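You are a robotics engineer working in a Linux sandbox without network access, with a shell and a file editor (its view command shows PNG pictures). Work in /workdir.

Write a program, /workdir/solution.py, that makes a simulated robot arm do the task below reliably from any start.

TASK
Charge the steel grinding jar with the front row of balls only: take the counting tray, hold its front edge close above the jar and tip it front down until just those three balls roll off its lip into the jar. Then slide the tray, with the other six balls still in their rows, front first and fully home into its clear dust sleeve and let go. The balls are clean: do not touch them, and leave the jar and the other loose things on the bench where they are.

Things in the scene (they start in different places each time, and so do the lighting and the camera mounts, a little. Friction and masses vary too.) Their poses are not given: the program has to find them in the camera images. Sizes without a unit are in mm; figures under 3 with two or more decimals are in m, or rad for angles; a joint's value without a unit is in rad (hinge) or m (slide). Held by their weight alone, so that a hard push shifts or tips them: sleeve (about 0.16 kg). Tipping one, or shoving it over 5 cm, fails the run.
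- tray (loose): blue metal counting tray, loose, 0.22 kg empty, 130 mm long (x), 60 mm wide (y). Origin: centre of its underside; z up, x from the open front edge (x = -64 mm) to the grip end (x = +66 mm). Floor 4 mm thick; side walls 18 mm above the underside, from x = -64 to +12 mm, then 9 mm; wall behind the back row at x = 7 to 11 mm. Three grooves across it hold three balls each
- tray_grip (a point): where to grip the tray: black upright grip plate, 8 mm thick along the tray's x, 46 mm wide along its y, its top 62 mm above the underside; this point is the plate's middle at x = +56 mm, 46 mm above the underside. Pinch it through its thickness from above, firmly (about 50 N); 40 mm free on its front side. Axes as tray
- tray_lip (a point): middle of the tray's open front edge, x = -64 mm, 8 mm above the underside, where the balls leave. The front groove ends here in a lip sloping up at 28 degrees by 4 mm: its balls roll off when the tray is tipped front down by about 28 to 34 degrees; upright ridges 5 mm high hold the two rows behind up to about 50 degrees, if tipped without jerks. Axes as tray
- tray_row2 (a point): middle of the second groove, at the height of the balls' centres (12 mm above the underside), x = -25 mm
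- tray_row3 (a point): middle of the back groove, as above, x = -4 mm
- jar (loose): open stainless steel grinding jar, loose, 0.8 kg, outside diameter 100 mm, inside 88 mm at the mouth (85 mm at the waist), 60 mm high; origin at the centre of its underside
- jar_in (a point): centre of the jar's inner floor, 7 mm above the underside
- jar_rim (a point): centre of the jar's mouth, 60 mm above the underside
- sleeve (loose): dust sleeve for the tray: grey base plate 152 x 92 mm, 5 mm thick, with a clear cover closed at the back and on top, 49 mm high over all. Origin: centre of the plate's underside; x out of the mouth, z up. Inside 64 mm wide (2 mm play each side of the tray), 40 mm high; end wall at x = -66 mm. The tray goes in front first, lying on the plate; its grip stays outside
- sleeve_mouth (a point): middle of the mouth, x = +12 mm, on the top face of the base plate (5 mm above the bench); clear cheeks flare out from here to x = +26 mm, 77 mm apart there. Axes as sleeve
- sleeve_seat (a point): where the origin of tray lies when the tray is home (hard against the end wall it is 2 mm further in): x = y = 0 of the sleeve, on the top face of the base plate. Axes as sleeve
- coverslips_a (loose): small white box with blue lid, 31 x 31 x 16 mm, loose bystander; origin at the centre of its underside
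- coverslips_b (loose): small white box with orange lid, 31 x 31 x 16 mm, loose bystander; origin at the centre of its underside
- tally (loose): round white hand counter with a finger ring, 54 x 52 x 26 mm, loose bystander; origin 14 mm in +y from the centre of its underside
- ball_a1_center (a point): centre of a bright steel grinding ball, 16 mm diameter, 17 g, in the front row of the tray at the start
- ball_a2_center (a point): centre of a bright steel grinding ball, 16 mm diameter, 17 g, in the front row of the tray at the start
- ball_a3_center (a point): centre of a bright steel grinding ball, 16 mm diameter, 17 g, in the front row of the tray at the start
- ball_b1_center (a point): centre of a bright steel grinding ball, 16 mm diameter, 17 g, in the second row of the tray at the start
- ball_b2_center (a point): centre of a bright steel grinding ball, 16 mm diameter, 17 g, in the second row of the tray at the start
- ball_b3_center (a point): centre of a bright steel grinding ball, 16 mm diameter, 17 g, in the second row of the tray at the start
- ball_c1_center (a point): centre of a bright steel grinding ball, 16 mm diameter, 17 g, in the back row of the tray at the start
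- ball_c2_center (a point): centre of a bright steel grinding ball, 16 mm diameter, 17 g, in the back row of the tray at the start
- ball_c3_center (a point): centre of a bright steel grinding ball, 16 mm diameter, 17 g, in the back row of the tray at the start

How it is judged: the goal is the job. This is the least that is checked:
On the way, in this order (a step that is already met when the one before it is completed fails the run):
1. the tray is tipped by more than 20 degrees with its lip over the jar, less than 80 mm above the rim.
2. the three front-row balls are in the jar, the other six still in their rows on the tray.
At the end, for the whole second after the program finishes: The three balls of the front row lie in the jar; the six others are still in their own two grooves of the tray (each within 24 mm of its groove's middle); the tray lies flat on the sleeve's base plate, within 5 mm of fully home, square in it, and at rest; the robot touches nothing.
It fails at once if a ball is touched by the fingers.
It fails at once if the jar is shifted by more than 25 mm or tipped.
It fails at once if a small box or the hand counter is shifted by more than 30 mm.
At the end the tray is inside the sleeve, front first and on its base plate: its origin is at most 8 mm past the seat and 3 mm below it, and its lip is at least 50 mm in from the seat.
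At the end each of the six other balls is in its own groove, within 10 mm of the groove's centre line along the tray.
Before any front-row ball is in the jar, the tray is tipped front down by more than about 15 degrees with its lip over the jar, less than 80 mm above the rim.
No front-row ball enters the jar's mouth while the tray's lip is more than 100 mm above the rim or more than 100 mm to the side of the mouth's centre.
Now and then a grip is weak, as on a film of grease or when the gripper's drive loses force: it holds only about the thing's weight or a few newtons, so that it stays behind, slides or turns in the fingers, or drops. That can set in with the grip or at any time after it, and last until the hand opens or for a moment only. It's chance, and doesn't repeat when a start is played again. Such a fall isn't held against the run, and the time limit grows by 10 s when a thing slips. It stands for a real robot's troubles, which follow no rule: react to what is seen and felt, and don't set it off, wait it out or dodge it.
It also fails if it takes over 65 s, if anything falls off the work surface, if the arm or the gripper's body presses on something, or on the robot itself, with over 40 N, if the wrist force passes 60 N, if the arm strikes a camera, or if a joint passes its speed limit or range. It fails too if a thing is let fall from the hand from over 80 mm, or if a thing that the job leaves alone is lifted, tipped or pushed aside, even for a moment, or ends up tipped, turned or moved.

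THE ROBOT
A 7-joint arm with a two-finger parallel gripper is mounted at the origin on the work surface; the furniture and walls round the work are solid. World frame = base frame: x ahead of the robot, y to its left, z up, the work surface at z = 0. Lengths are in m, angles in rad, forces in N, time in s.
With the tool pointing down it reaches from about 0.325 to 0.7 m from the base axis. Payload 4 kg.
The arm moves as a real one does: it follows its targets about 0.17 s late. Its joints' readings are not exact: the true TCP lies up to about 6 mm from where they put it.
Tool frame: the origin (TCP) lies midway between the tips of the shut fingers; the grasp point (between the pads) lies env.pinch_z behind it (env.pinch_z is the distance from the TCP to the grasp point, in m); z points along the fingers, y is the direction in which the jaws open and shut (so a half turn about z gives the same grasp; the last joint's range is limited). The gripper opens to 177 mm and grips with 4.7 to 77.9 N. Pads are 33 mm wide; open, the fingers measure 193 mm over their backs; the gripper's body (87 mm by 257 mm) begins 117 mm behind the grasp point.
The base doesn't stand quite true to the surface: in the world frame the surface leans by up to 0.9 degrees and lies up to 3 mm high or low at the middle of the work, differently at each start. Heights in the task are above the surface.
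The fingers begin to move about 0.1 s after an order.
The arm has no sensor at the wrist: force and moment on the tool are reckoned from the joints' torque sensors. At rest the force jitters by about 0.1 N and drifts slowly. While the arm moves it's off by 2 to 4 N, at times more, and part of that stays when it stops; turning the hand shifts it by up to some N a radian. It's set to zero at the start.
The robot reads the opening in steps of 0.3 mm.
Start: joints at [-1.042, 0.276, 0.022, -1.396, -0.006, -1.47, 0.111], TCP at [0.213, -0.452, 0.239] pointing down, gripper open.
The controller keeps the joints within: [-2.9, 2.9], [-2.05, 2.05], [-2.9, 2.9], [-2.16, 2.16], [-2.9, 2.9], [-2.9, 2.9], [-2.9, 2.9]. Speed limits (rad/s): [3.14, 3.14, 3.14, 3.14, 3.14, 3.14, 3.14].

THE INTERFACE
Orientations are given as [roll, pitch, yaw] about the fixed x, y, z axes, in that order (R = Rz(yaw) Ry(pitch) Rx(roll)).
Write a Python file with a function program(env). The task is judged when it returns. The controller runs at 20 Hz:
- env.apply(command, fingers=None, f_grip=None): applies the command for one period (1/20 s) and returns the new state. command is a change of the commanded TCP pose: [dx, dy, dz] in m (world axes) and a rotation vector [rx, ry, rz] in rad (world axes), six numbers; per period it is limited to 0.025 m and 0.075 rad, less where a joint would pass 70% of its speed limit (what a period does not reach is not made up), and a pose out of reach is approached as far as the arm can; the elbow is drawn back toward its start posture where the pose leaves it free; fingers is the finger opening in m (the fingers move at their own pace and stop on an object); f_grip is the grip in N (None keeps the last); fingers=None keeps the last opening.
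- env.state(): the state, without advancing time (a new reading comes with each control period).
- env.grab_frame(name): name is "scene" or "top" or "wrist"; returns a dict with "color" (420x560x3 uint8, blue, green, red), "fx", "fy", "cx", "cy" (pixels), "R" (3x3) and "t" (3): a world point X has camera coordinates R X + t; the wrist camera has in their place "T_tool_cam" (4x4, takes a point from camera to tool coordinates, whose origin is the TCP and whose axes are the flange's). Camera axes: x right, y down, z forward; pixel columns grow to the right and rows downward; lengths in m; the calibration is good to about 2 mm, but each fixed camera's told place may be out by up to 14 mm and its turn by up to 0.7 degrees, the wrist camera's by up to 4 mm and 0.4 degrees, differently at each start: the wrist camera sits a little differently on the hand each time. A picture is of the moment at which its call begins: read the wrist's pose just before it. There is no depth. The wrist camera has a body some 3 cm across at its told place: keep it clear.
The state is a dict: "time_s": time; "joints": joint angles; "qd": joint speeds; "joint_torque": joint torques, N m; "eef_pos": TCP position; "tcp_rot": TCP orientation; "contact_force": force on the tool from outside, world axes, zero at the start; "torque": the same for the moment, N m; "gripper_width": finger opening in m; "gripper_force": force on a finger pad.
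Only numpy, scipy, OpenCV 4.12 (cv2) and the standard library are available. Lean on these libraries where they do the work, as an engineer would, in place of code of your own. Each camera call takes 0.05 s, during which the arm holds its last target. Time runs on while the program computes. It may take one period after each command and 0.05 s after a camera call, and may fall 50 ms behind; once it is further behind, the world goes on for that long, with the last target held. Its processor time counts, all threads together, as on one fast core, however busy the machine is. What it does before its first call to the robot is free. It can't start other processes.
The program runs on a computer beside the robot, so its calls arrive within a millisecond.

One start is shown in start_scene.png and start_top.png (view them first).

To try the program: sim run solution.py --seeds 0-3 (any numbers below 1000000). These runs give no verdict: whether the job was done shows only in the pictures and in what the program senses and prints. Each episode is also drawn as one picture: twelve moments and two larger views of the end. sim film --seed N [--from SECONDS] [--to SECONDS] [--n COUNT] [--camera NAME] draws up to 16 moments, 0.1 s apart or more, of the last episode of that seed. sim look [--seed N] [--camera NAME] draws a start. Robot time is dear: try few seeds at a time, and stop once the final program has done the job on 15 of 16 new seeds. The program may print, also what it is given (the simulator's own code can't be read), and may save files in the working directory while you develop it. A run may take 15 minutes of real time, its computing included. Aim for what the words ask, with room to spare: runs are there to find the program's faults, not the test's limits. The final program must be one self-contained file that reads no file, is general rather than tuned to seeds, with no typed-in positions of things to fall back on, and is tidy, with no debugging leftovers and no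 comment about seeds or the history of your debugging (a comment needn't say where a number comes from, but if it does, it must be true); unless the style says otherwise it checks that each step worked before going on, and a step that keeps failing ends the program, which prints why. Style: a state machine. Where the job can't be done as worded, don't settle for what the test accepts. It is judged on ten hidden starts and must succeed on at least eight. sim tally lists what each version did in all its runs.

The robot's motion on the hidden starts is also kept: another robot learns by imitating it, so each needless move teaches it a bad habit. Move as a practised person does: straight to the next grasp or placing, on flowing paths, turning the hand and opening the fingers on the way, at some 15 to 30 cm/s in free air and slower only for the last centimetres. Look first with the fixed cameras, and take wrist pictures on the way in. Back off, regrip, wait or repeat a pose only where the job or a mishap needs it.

View /workdir/start_scene.png

View /workdir/start_top.png

```bash
cd /workdir; ls -la; sim --help; sim run --help; sim look --help; sim film --help; nproc; python3 -c "import cv2,scipy;print(cv2.__version__,scipy.__version__)"
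```

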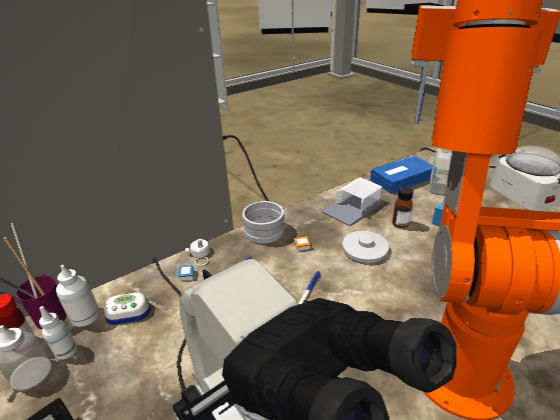

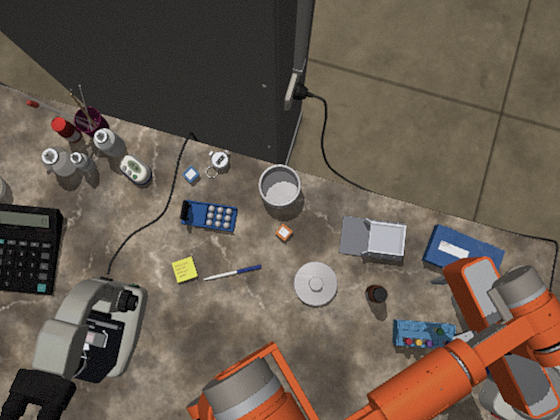

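```text
total 732
drwxr-xr-x  3 agent agent   4096 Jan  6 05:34 .
drwxr-xr-x 23 root  root    4096 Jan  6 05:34 ..
drwxr-xr-x  2 agent agent   4096 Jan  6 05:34 pics
-rw-r--r--  1 agent agent 308922 Jan  1  1970 start_scene.png
-rw-r--r--  1 agent agent 425594 Jan  1  1970 start_top.png
usage: sim [-h] {run,look,film,tally} ...

positional arguments:
  {run,look,film,tally}

options:
  -h, --help            show this help message and exit
usage: sim run [-h] [--seeds SEEDS] [--film] program

positional arguments:
  program

options:
  -h, --help     show this help message and exit
  --seeds SEEDS
  --film
usage: sim look [-h] [--seed SEED] [--camera CAMERA]

options:
  -h, --help       show this help message and exit
  --seed SEED
  --camera CAMERA
usage: sim film [-h] [--seed SEED] [--from START] [--to STOP] [--n N]
                [--camera CAMERA]

options:
  -h, --help       show this help message and exit
  --seed SEED
  --from START
  --to STOP
  --n N
  --camera CAMERA
4
4.12.0 1.16.1
```

```bash
cd /workdir; mkdir -p d; cat > probe.py <<'E'
import numpy as np, cv2, pickle, time, os
def program(env):
    s=env.state()
    fr={n:env.grab_frame(n) for n in ("scene","top","wrist")}
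    i=len([f for f in os.listdir('/workdir/d') if f.startswith('p')])
    pickle.dump((s,fr),open(f'/workdir/d/p{int(time.time()*1000)}.pk','wb'))
    print(s, env.pinch_z, [a for a in dir(env) if a[0]!='_'])
    for n,f in fr.items(): print(n,{k:v for k,v in f.items() if k!='color'})
E
time sim run probe.py --seeds 0-1; ls -la . d pics; sim look --seed 2 --camera top
```

```text
seed 0: ran (1.45 s)
  peaks (forces smoothed over 0.04 s; joint_speed as a share of its limit): {'wrist_N': 0.65, 'joint_speed': 0.0}
  printed:
    {'time_s': 0.0, 'joints': array([-1.04029306,  0.2797225 ,  0.02612178, -1.40001366, -0.00399559,
           -1.46796474,  0.11139961]), 'qd': array([-0.00084303,  0.00349201, -0.00018815, -0.00380454,  0.00138409,
            0.00113132,  0.00023677]), 'joint_torque': array([-1.97291517e-01, -2.14583461e+01, -9.94006304e-01,  1.16747287e+01,
           -1.03446814e+00,  3.09869360e-03,  1.06407360e-02]), 'eef_pos': array([ 0.21550596, -0.45027869,  0.23486928]), 'tcp_rot': array([-3.13904217,  0.00633824, -1.12613388]), 'contact_force': array([0., 0., 0.]), 'torque': array([-0.00287144, -0.00185735, -0.0043191 ]), 'gripper_force': 0.0, 'gripper_width': 0.177265} 0.0115 ['MotionError', 'apply', 'grab_frame', 'pinch_z', 'state']
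    scene {'fx': 397.1464191988174, 'fy': 397.1464191988174, 'cx': 283.0755624010018, 'cy': 208.5223027188716, 'R': array([[-0.77360863, -0.63308223, -0.02713992],
           [-0.35785735,  0.47183572, -0.80579722],
           [ 0.52294149, -0.61365947, -0.59156932]]), 't': array([0.27390997, 0.26595084, 0.64953124])}
    top {'fx': 563.8368822042769, 'fy': 563.8368822042769, 'cx': 277.07190864989053, 'cy': 207.00602848110117, 'R': array([[-0.00305498, -0.99997152, -0.00690096],
           [-0.99040198,  0.0039792 , -0.13815966],
           [ 0.13818318,  0.00641265, -0.99038593]]), 't': array([-0.07753314,  0.49092307,  1.31931716])}
    wrist {'fx': 315.5304122351505, 'fy': 315.5304122351505, 'cx': 280.6554160247787, 'cy': 210.8585930504263, 'T_tool_cam': array([[ 6.88385869e-04, -9.73662291e-01, -2.27994011e-01,
             7.72748448e-02],
           [ 9.99999670e-01,  7.68756498e-04, -2.63706804e-04,
            -1.46144922e-02],
           [ 4.32033248e-04, -2.27993754e-01,  9.73662499e-01,
            -2.22540513e-01],
           [ 0.00000000e+00,  0.00000000e+00,  0.00000000e+00,
             1.00000000e+00]])}
seed 1: ran (1.45 s)
  peaks (forces smoothed over 0.04 s; joint_speed as a share of its limit): {'wrist_N': 0.69, 'joint_speed': 0.0}
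  printed:
    {'time_s': 0.0, 'joints': array([-1.04382361,  0.27973007,  0.0260008 , -1.4000658 , -0.00599986,
           -1.46777467,  0.11253495]), 'qd': array([-0.00171193,  0.00297926,  0.00058109, -0.00206006,  0.00038724,
            0.00055175,  0.00024918]), 'joint_torque': array([ 5.00377318e-01, -2.14705772e+01, -6.94398971e-01,  1.17215940e+01,
           -1.57778546e+00,  4.31147123e-02,  1.06416824e-02]), 'eef_pos': array([ 0.21323187, -0.45151542,  0.23495252]), 'tcp_rot': array([-3.14104758,  0.00598452, -1.13071063]), 'contact_force': array([0., 0., 0.]), 'torque': array([ 0.00426214, -0.00975157,  0.0028851 ]), 'gripper_force': 0.0, 'gripper_width': 0.177265} 0.0115 ['MotionError', 'apply', 'grab_frame', 'pinch_z', 'state']
    scene {'fx': 397.1464191988174, 'fy': 397.1464191988174, 'cx': 283.0755624010018, 'cy': 208.5223027188716, 'R': array([[-0.73769485, -0.67513091,  0.00213648],
           [-0.4000328 ,  0.43455001, -0.80693249],
           [ 0.54385666, -0.59612461, -0.59063981]]), 't': array([0.31368104, 0.27563595, 0.63873521])}
    top {'fx': 563.8368822042769, 'fy': 563.8368822042769, 'cx': 277.07190864989053, 'cy': 207.00602848110117, 'R': array([[-1.89085562e-02, -9.99821184e-01,  2.59431235e-04],
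           [-9.94562899e-01,  1.87825337e-02, -1.02429763e-01],
           [ 1.02406574e-01, -2.19481962e-03, -9.94740205e-01]]), 't': array([-0.0775024 ,  0.44950441,  1.32313623])}
    wrist {'fx': 315.5304122351505, 'fy': 315.5304122351505, 'cx': 280.6554160247787, 'cy': 210.8585930504263, 'T_tool_cam': array([[ 6.88385869e-04, -9.73662291e-01, -2.27994011e-01,
             7.72753610e-02],
           [ 9.99999670e-01,  7.68756498e-04, -2.63706804e-04,
            -1.46194345e-02],
           [ 4.32033248e-04, -2.27993754e-01,  9.73662499e-01,
            -2.22540068e-01],
           [ 0.00000000e+00,  0.00000000e+00,  0.00000000e+00,
             1.00000000e+00]])}
2 run
.:
total 740
drwxr-xr-x  4 agent agent   4096 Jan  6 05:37 .
drwxr-xr-x 23 root  root    4096 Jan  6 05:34 ..
drwxr-xr-x  2 agent agent   4096 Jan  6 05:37 d
drwxr-xr-x  2 agent agent   4096 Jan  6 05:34 pics
-rw-r--r--  1 agent agent    426 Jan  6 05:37 probe.py
-rw-r--r--  1 agent agent 308922 Jan  1  1970 start_scene.png
-rw-r--r--  1 agent agent 425594 Jan  1  1970 start_top.png

d:
total 4152
drwxr-xr-x 2 agent agent    4096 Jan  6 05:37 .
drwxr-xr-x 4 agent agent    4096 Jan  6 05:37 ..
-rw-r--r-- 1 agent agent 2118415 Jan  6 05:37 p1799213874190.pk
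-rw-r--r-- 1 agent agent 2118415 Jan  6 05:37 p1799213874192.pk

pics:
total 8
drwxr-xr-x 2 agent agent 4096 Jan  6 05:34 .
drwxr-xr-x 4 agent agent 4096 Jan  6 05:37 ..
picture: /workdir/pics/look_1.png

real	0m4.648s
user	0m0.022s
sys	0m0.004s
```

```bash
cd /workdir; ls -la . d pics; sim tally; for s in 0 1 3 4 5 6 7 8; do sim look --seed $s --camera top; done; python3 -c "
import cv2;print(cv2.imread('pics/look_1.png').shape)"
```

View /workdir/pics/look_1.png

```text
.:
total 740
drwxr-xr-x  4 agent agent   4096 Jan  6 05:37 .
drwxr-xr-x 23 root  root    4096 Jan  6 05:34 ..
drwxr-xr-x  2 agent agent   4096 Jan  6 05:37 d
drwxr-xr-x  2 agent agent   4096 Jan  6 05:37 pics
-rw-r--r--  1 agent agent    426 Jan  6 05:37 probe.py
-rw-r--r--  1 agent agent 308922 Jan  1  1970 start_scene.png
-rw-r--r--  1 agent agent 425594 Jan  1  1970 start_top.png

d:
total 4152
drwxr-xr-x 2 agent agent    4096 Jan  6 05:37 .
drwxr-xr-x 4 agent agent    4096 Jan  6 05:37 ..
-rw-r--r-- 1 agent agent 2118415 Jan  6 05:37 p1799213874190.pk
-rw-r--r-- 1 agent agent 2118415 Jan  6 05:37 p1799213874192.pk

pics:
total 424
drwxr-xr-x 2 agent agent   4096 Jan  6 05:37 .
drwxr-xr-x 4 agent agent   4096 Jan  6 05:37 ..
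-rw-r--r-- 1 agent agent 425221 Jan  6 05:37 look_1.png
version 1, probe.py: 2 runs, on seeds 0-1; peak wrist force 1 N, highest fall 0 mm, largest shift of a thing to be left alone 0 mm
The program as it stands hasn't run.
picture: /workdir/pics/look_2.png
picture: /workdir/pics/look_3.png
picture: /workdir/pics/look_4.png
picture: /workdir/pics/look_5.png
picture: /workdir/pics/look_6.png
picture: /workdir/pics/look_7.png
picture: /workdir/pics/look_8.png
picture: /workdir/pics/look_9.png
(420, 560, 3)
```

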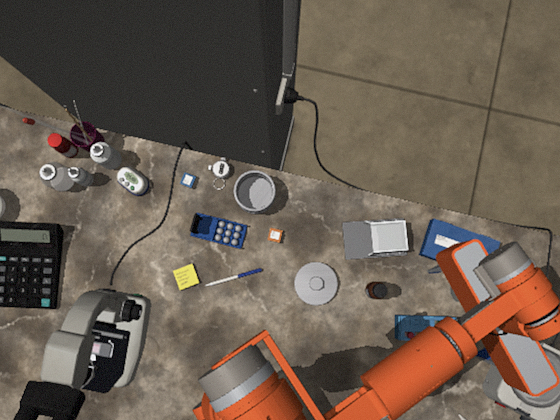

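```bash
cd /workdir; python3 -c "
import cv2,numpy as np,pickle,glob
ims=[cv2.resize(cv2.imread(f'pics/look_{i}.png')[130:320,150:450],None,fx=2.4,fy=2.4,interpolation=cv2.INTER_CUBIC) for i in range(2,10)]
cv2.imwrite('m.png',np.vstack([np.hstack(ims[i:i+2]) for i in range(0,8,2)]))
r=[]
for f in sorted(glob.glob('d/p*')):
  s,fr=pickle.load(open(f,'rb')); r.append(np.hstack([fr[n]['color'] for n in fr]))
  for n in ('scene','top'): print(-fr[n]['R'].T@fr[n]['t'])
cv2.imwrite('m2.png',np.vstack(r))
"
```

View /workdir/m.png

View /workdir/m2.png

```text
[-0.03259525  0.44651343  0.6059791 ]
[ 0.30366688 -0.08794474  1.37392386]
[-0.00571609  0.47276393  0.59901187]
[ 0.3100971  -0.08302733  1.36223954]
```

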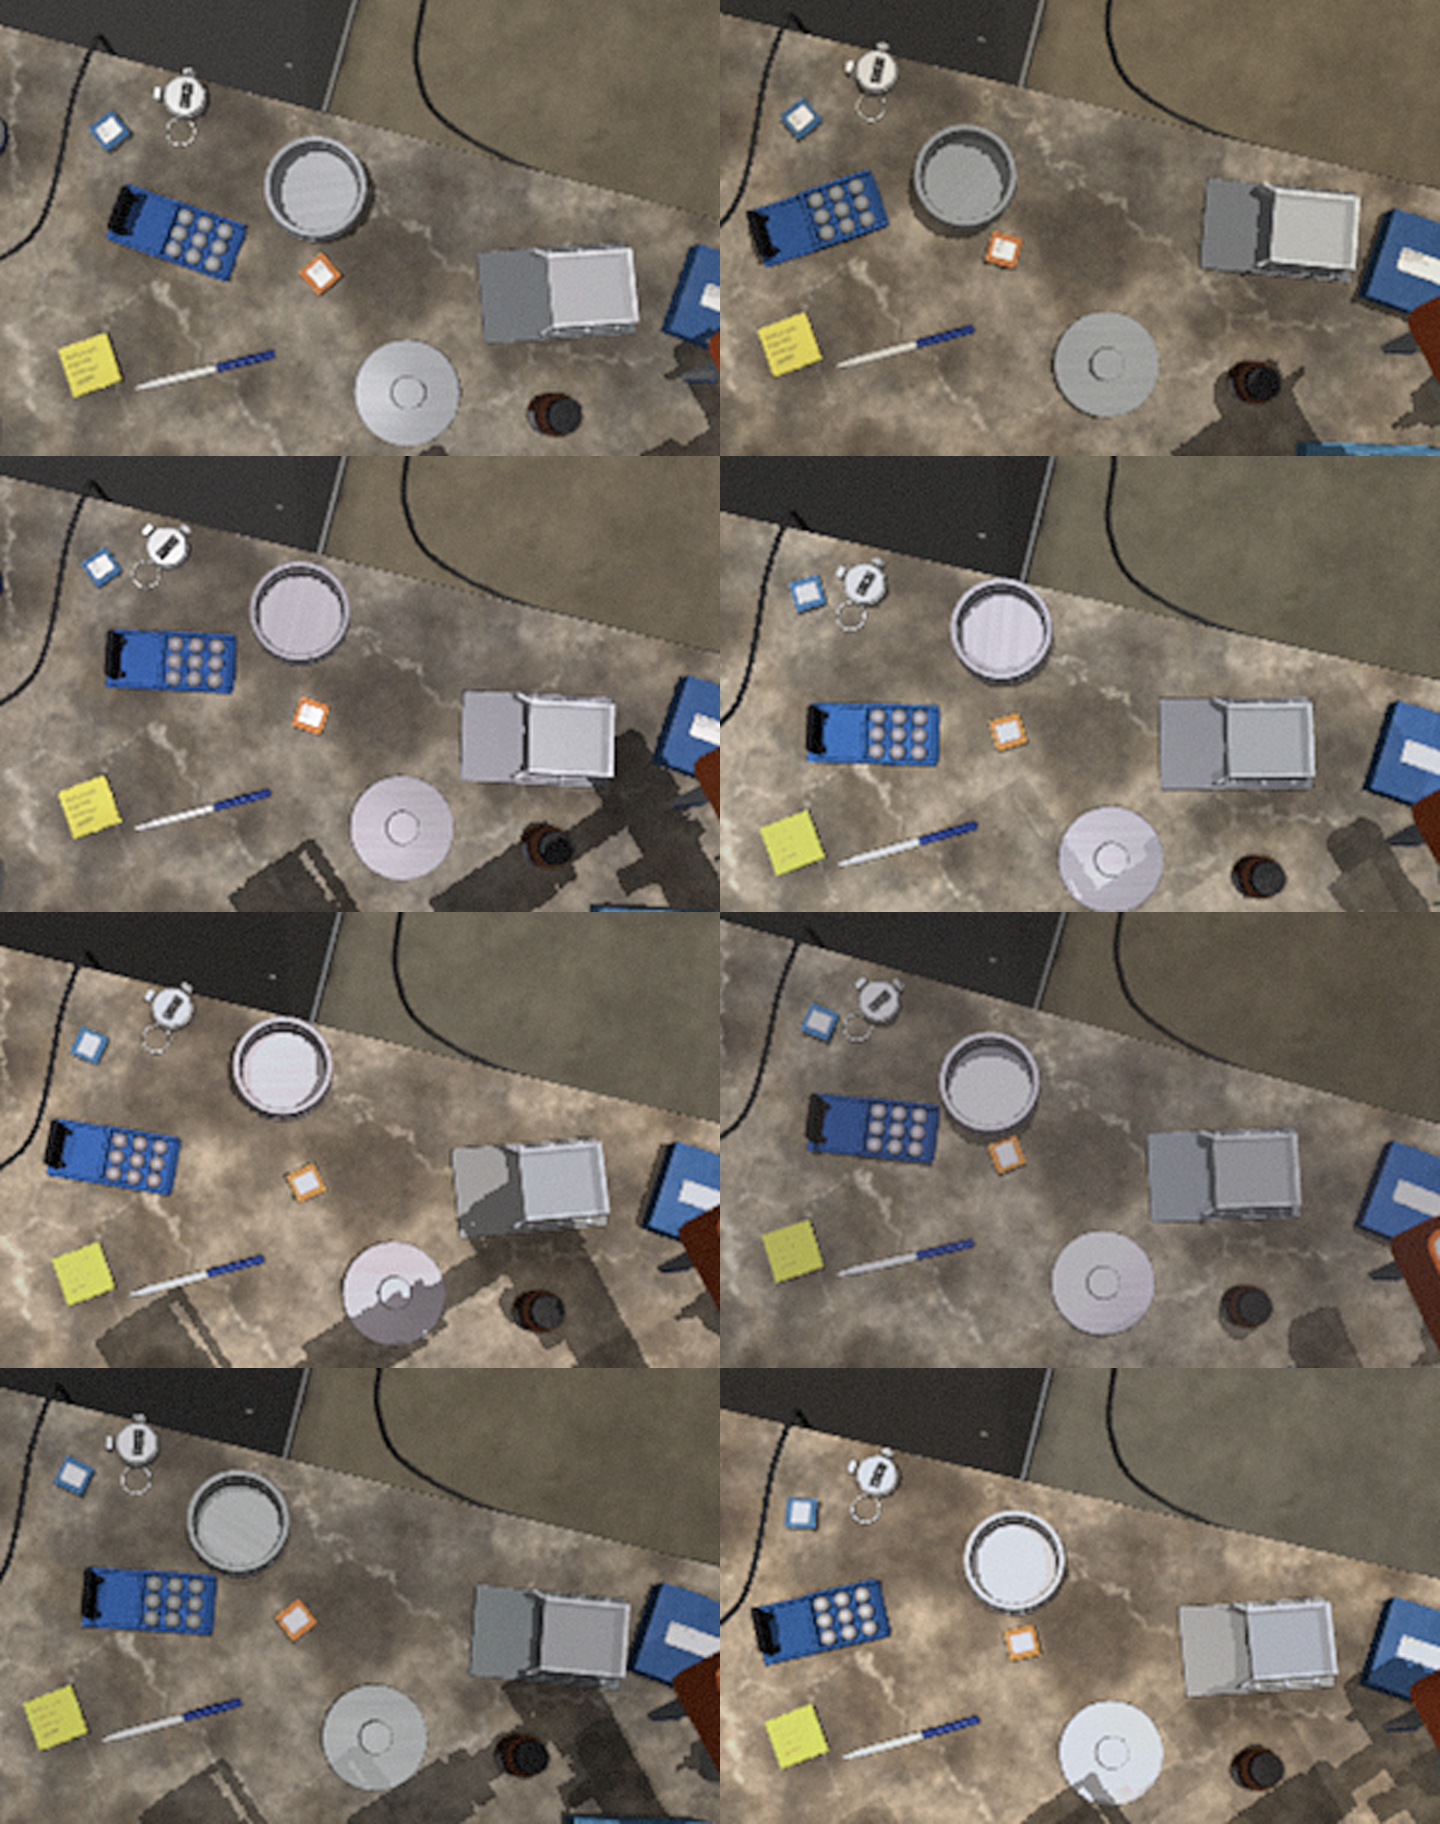

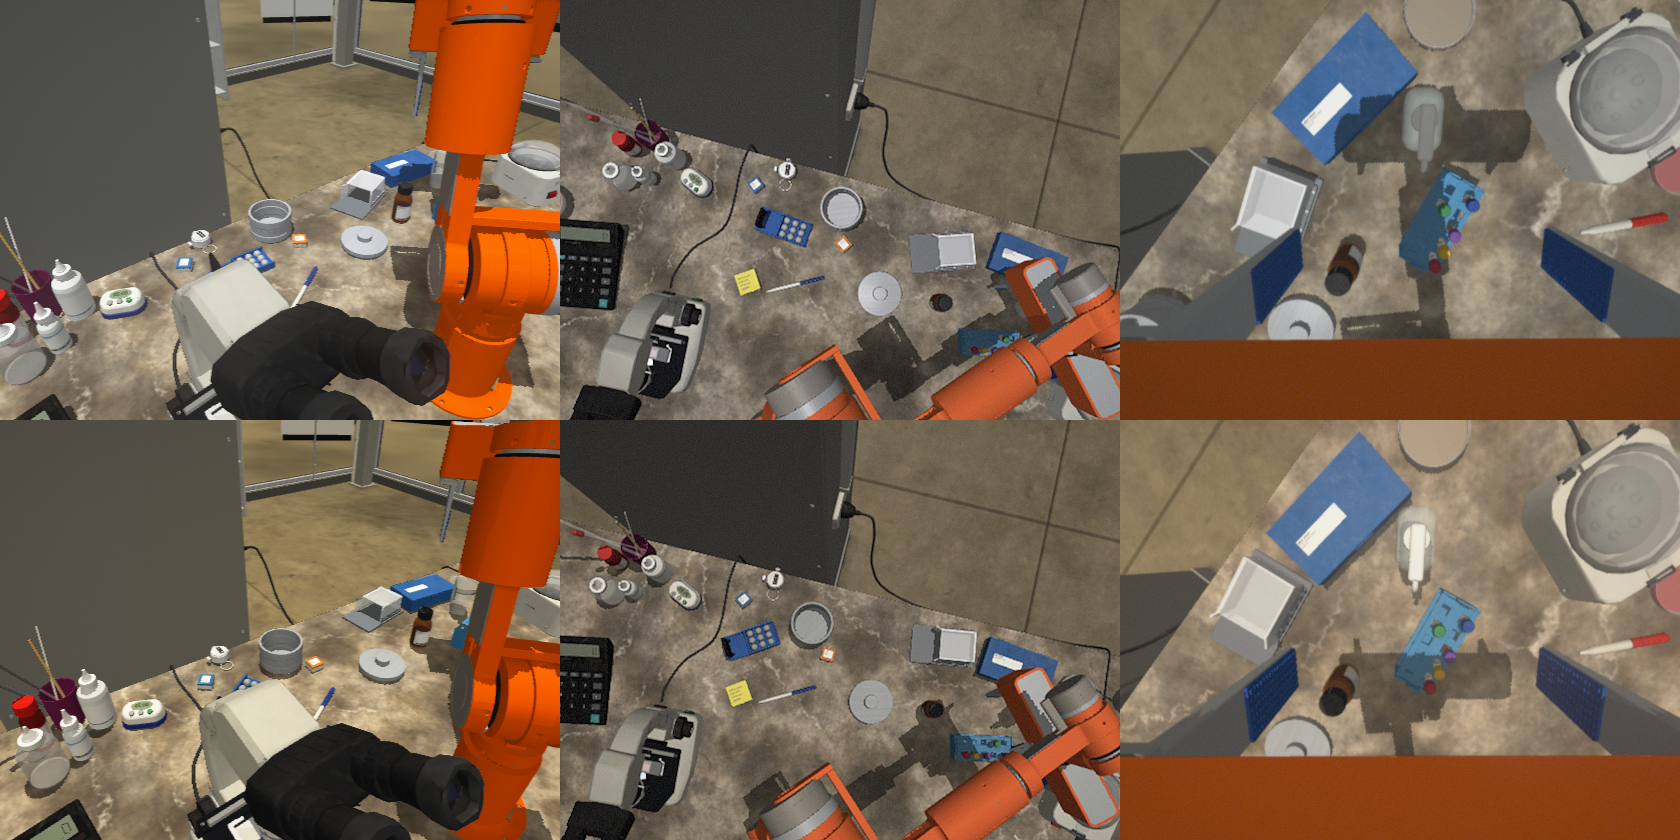

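```bash
cd /workdir; cat > explore.py <<'E'
import numpy as np, cv2, pickle, time, os
from scipy.spatial.transform import Rotation as Ro
def program(env):
    s=env.state(); log=[]
    fr={n:env.grab_frame(n) for n in ("scene","top","wrist")}
    p=s['eef_pos'].copy(); R=Ro.from_euler('xyz',s['tcp_rot'])
    def shot():
        st=env.state(); log.append((st,env.grab_frame('wrist')))
    def go(q,yaw,T,w,every=0):
        nonlocal p,R
        R1=Ro.from_euler('xyz',[np.pi,0,yaw]); rv=(R1*R.inv()).as_rotvec(); d=np.array(q)-p
        n=int(T*20); u=np.linspace(0,1,n+1); u=np.diff(u**3*(10-15*u+6*u*u))
        for i,k in enumerate(u):
            env.apply(np.r_[d*k,rv*k],fingers=w)
            if every and i%every==0: shot()
        p=np.array(q);R=R1
        for i in range(8): st=env.apply(np.zeros(6))
        print(st['time_s'],st['eef_pos']-p,st['tcp_rot'],st['joints'].round(2),st['contact_force'],st['gripper_width'])
        shot()
    go([.41,-.22,.13],0,2,.04,8)
    go([.41,-.16,.07],0,1,.04)
    go([.47,.0,.13],0,1.3,.04)
    go([.47,.13,.11],0,1.3,.04,8)
    go([.47,.13,.11],0,.3,.008)
    pickle.dump((s,fr,log),open(f'/workdir/d/e{abs(fr["top"]["t"][1]):.4f}.pk','wb'))
E
sim run explore.py --seeds 0-1; ls d
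cat > tri.py <<'E'
import pickle,glob,cv2,numpy as np
s,fr=pickle.load(open(sorted(glob.glob('d/p*'))[0],'rb'))
def P(f): return np.array([[f['fx'],0,f['cx']],[0,f['fy'],f['cy']],[0,0,1]])@np.c_[f['R'],f['t']]
for a,b in [((225,215),(270,157)),((270,210),(281.5,208.5))]:
    X=cv2.triangulatePoints(P(fr['scene']),P(fr['top']),np.array(a,float),np.array(b,float)); print((X[:3]/X[3]).T)
r=[]
for f in sorted(glob.glob('d/e*')):
    s,fr,log=pickle.load(open(f,'rb')); print(len(log))
    r.append(np.vstack([log[i][1]['color'] for i in (5,6,7,-2)]))
cv2.imwrite('m.png',np.hstack(r))
E
python3 tri.py
```

View /workdir/m.png

```text
seed 0: ran (10.05 s)
  peaks (forces smoothed over 0.04 s; joint_speed as a share of its limit): {'wrist_N': 2.83, 'joint_speed': 0.17}
  printed:
    2.8 [-0.00398461 -0.00200648  0.00294509] [ 3.13908019 -0.00358305 -0.00418184] [-0.55  0.22  0.2  -1.75 -0.05 -1.16 -0.33] [-8.01170925 -2.24675525 -2.86130616] 0.040141
    4.25 [-0.00349734 -0.00213844  0.00324834] [ 3.13918486 -0.00504184 -0.00587631] [-0.35  0.25  0.11 -1.9  -0.03 -0.99 -0.22] [-7.97056255 -2.26567082 -1.1308023 ] 0.040141
    6.0 [-0.00260759 -0.00279108  0.00368075] [ 3.13749097 -0.00655679 -0.0056523 ] [ 0.    0.24  0.13 -1.73 -0.04 -1.17  0.15] [-7.57470146 -3.11931249 -2.15567383] 0.040141
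    7.95 [-0.00245227 -0.00256902  0.00368431] [ 3.13812001 -0.00682262 -0.00521764] [ 0.29  0.3   0.12 -1.71 -0.04 -1.13  0.42] [-5.73861572 -2.15664041 -2.26991449] 0.040141
    8.7 [-0.00255518 -0.00212872  0.00363726] [ 3.13907986 -0.00661781 -0.00486449] [ 0.31  0.3   0.08 -1.71 -0.03 -1.13  0.41] [-5.70020876 -2.20771578 -1.99091619] 0.007911000000000001
seed 1: ran (10.05 s)
  peaks (forces smoothed over 0.04 s; joint_speed as a share of its limit): {'wrist_N': 2.71, 'joint_speed': 0.17}
  printed:
    2.8 [-0.00193118 -0.00110116  0.00293418] [ 3.14105193e+00 -3.11045397e-03 -3.87207210e-04] [-0.55  0.23  0.2  -1.75 -0.05 -1.17 -0.33] [ 1.09856551  7.43298585 -2.08335559] 0.040141
    4.25 [-0.00122716 -0.00086047  0.0031654 ] [ 3.14126020e+00 -4.65569358e-03 -1.30512370e-03] [-0.35  0.25  0.11 -1.9  -0.03 -0.99 -0.22] [ 1.87716292  7.48905103 -1.97198637] 0.040141
    6.0 [-0.00015441 -0.00153417  0.00363333] [ 3.13955544e+00 -6.63717922e-03 -1.08779848e-03] [ 0.    0.24  0.14 -1.73 -0.04 -1.17  0.15] [0.02394855 5.51823014 0.21016677] 0.040141
    7.95 [-0.00018895 -0.00134749  0.00360074] [ 3.14007459e+00 -6.39499949e-03 -6.82152726e-04] [ 0.29  0.3   0.12 -1.71 -0.04 -1.13  0.42] [1.15188405 5.00224066 0.61180521] 0.040141
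    8.7 [-0.00035669 -0.00090364  0.00353668] [ 3.14100383e+00 -6.09607196e-03 -3.01452311e-04] [ 0.31  0.31  0.09 -1.7  -0.03 -1.13  0.41] [1.07491188 5.14901693 1.04395369] 0.007911000000000001
seed 0 drawn, picture: /workdir/pics/film_4_0.png
seed 1 drawn, picture: /workdir/pics/film_4_1.png
2 run
e0.4495.pk
e0.4909.pk
p1799213874190.pk
p1799213874192.pk
[[ 0.61678455 -0.06621478 -0.00183459]]
[[ 0.47969765 -0.09281349  0.05929523]]
14
14
```

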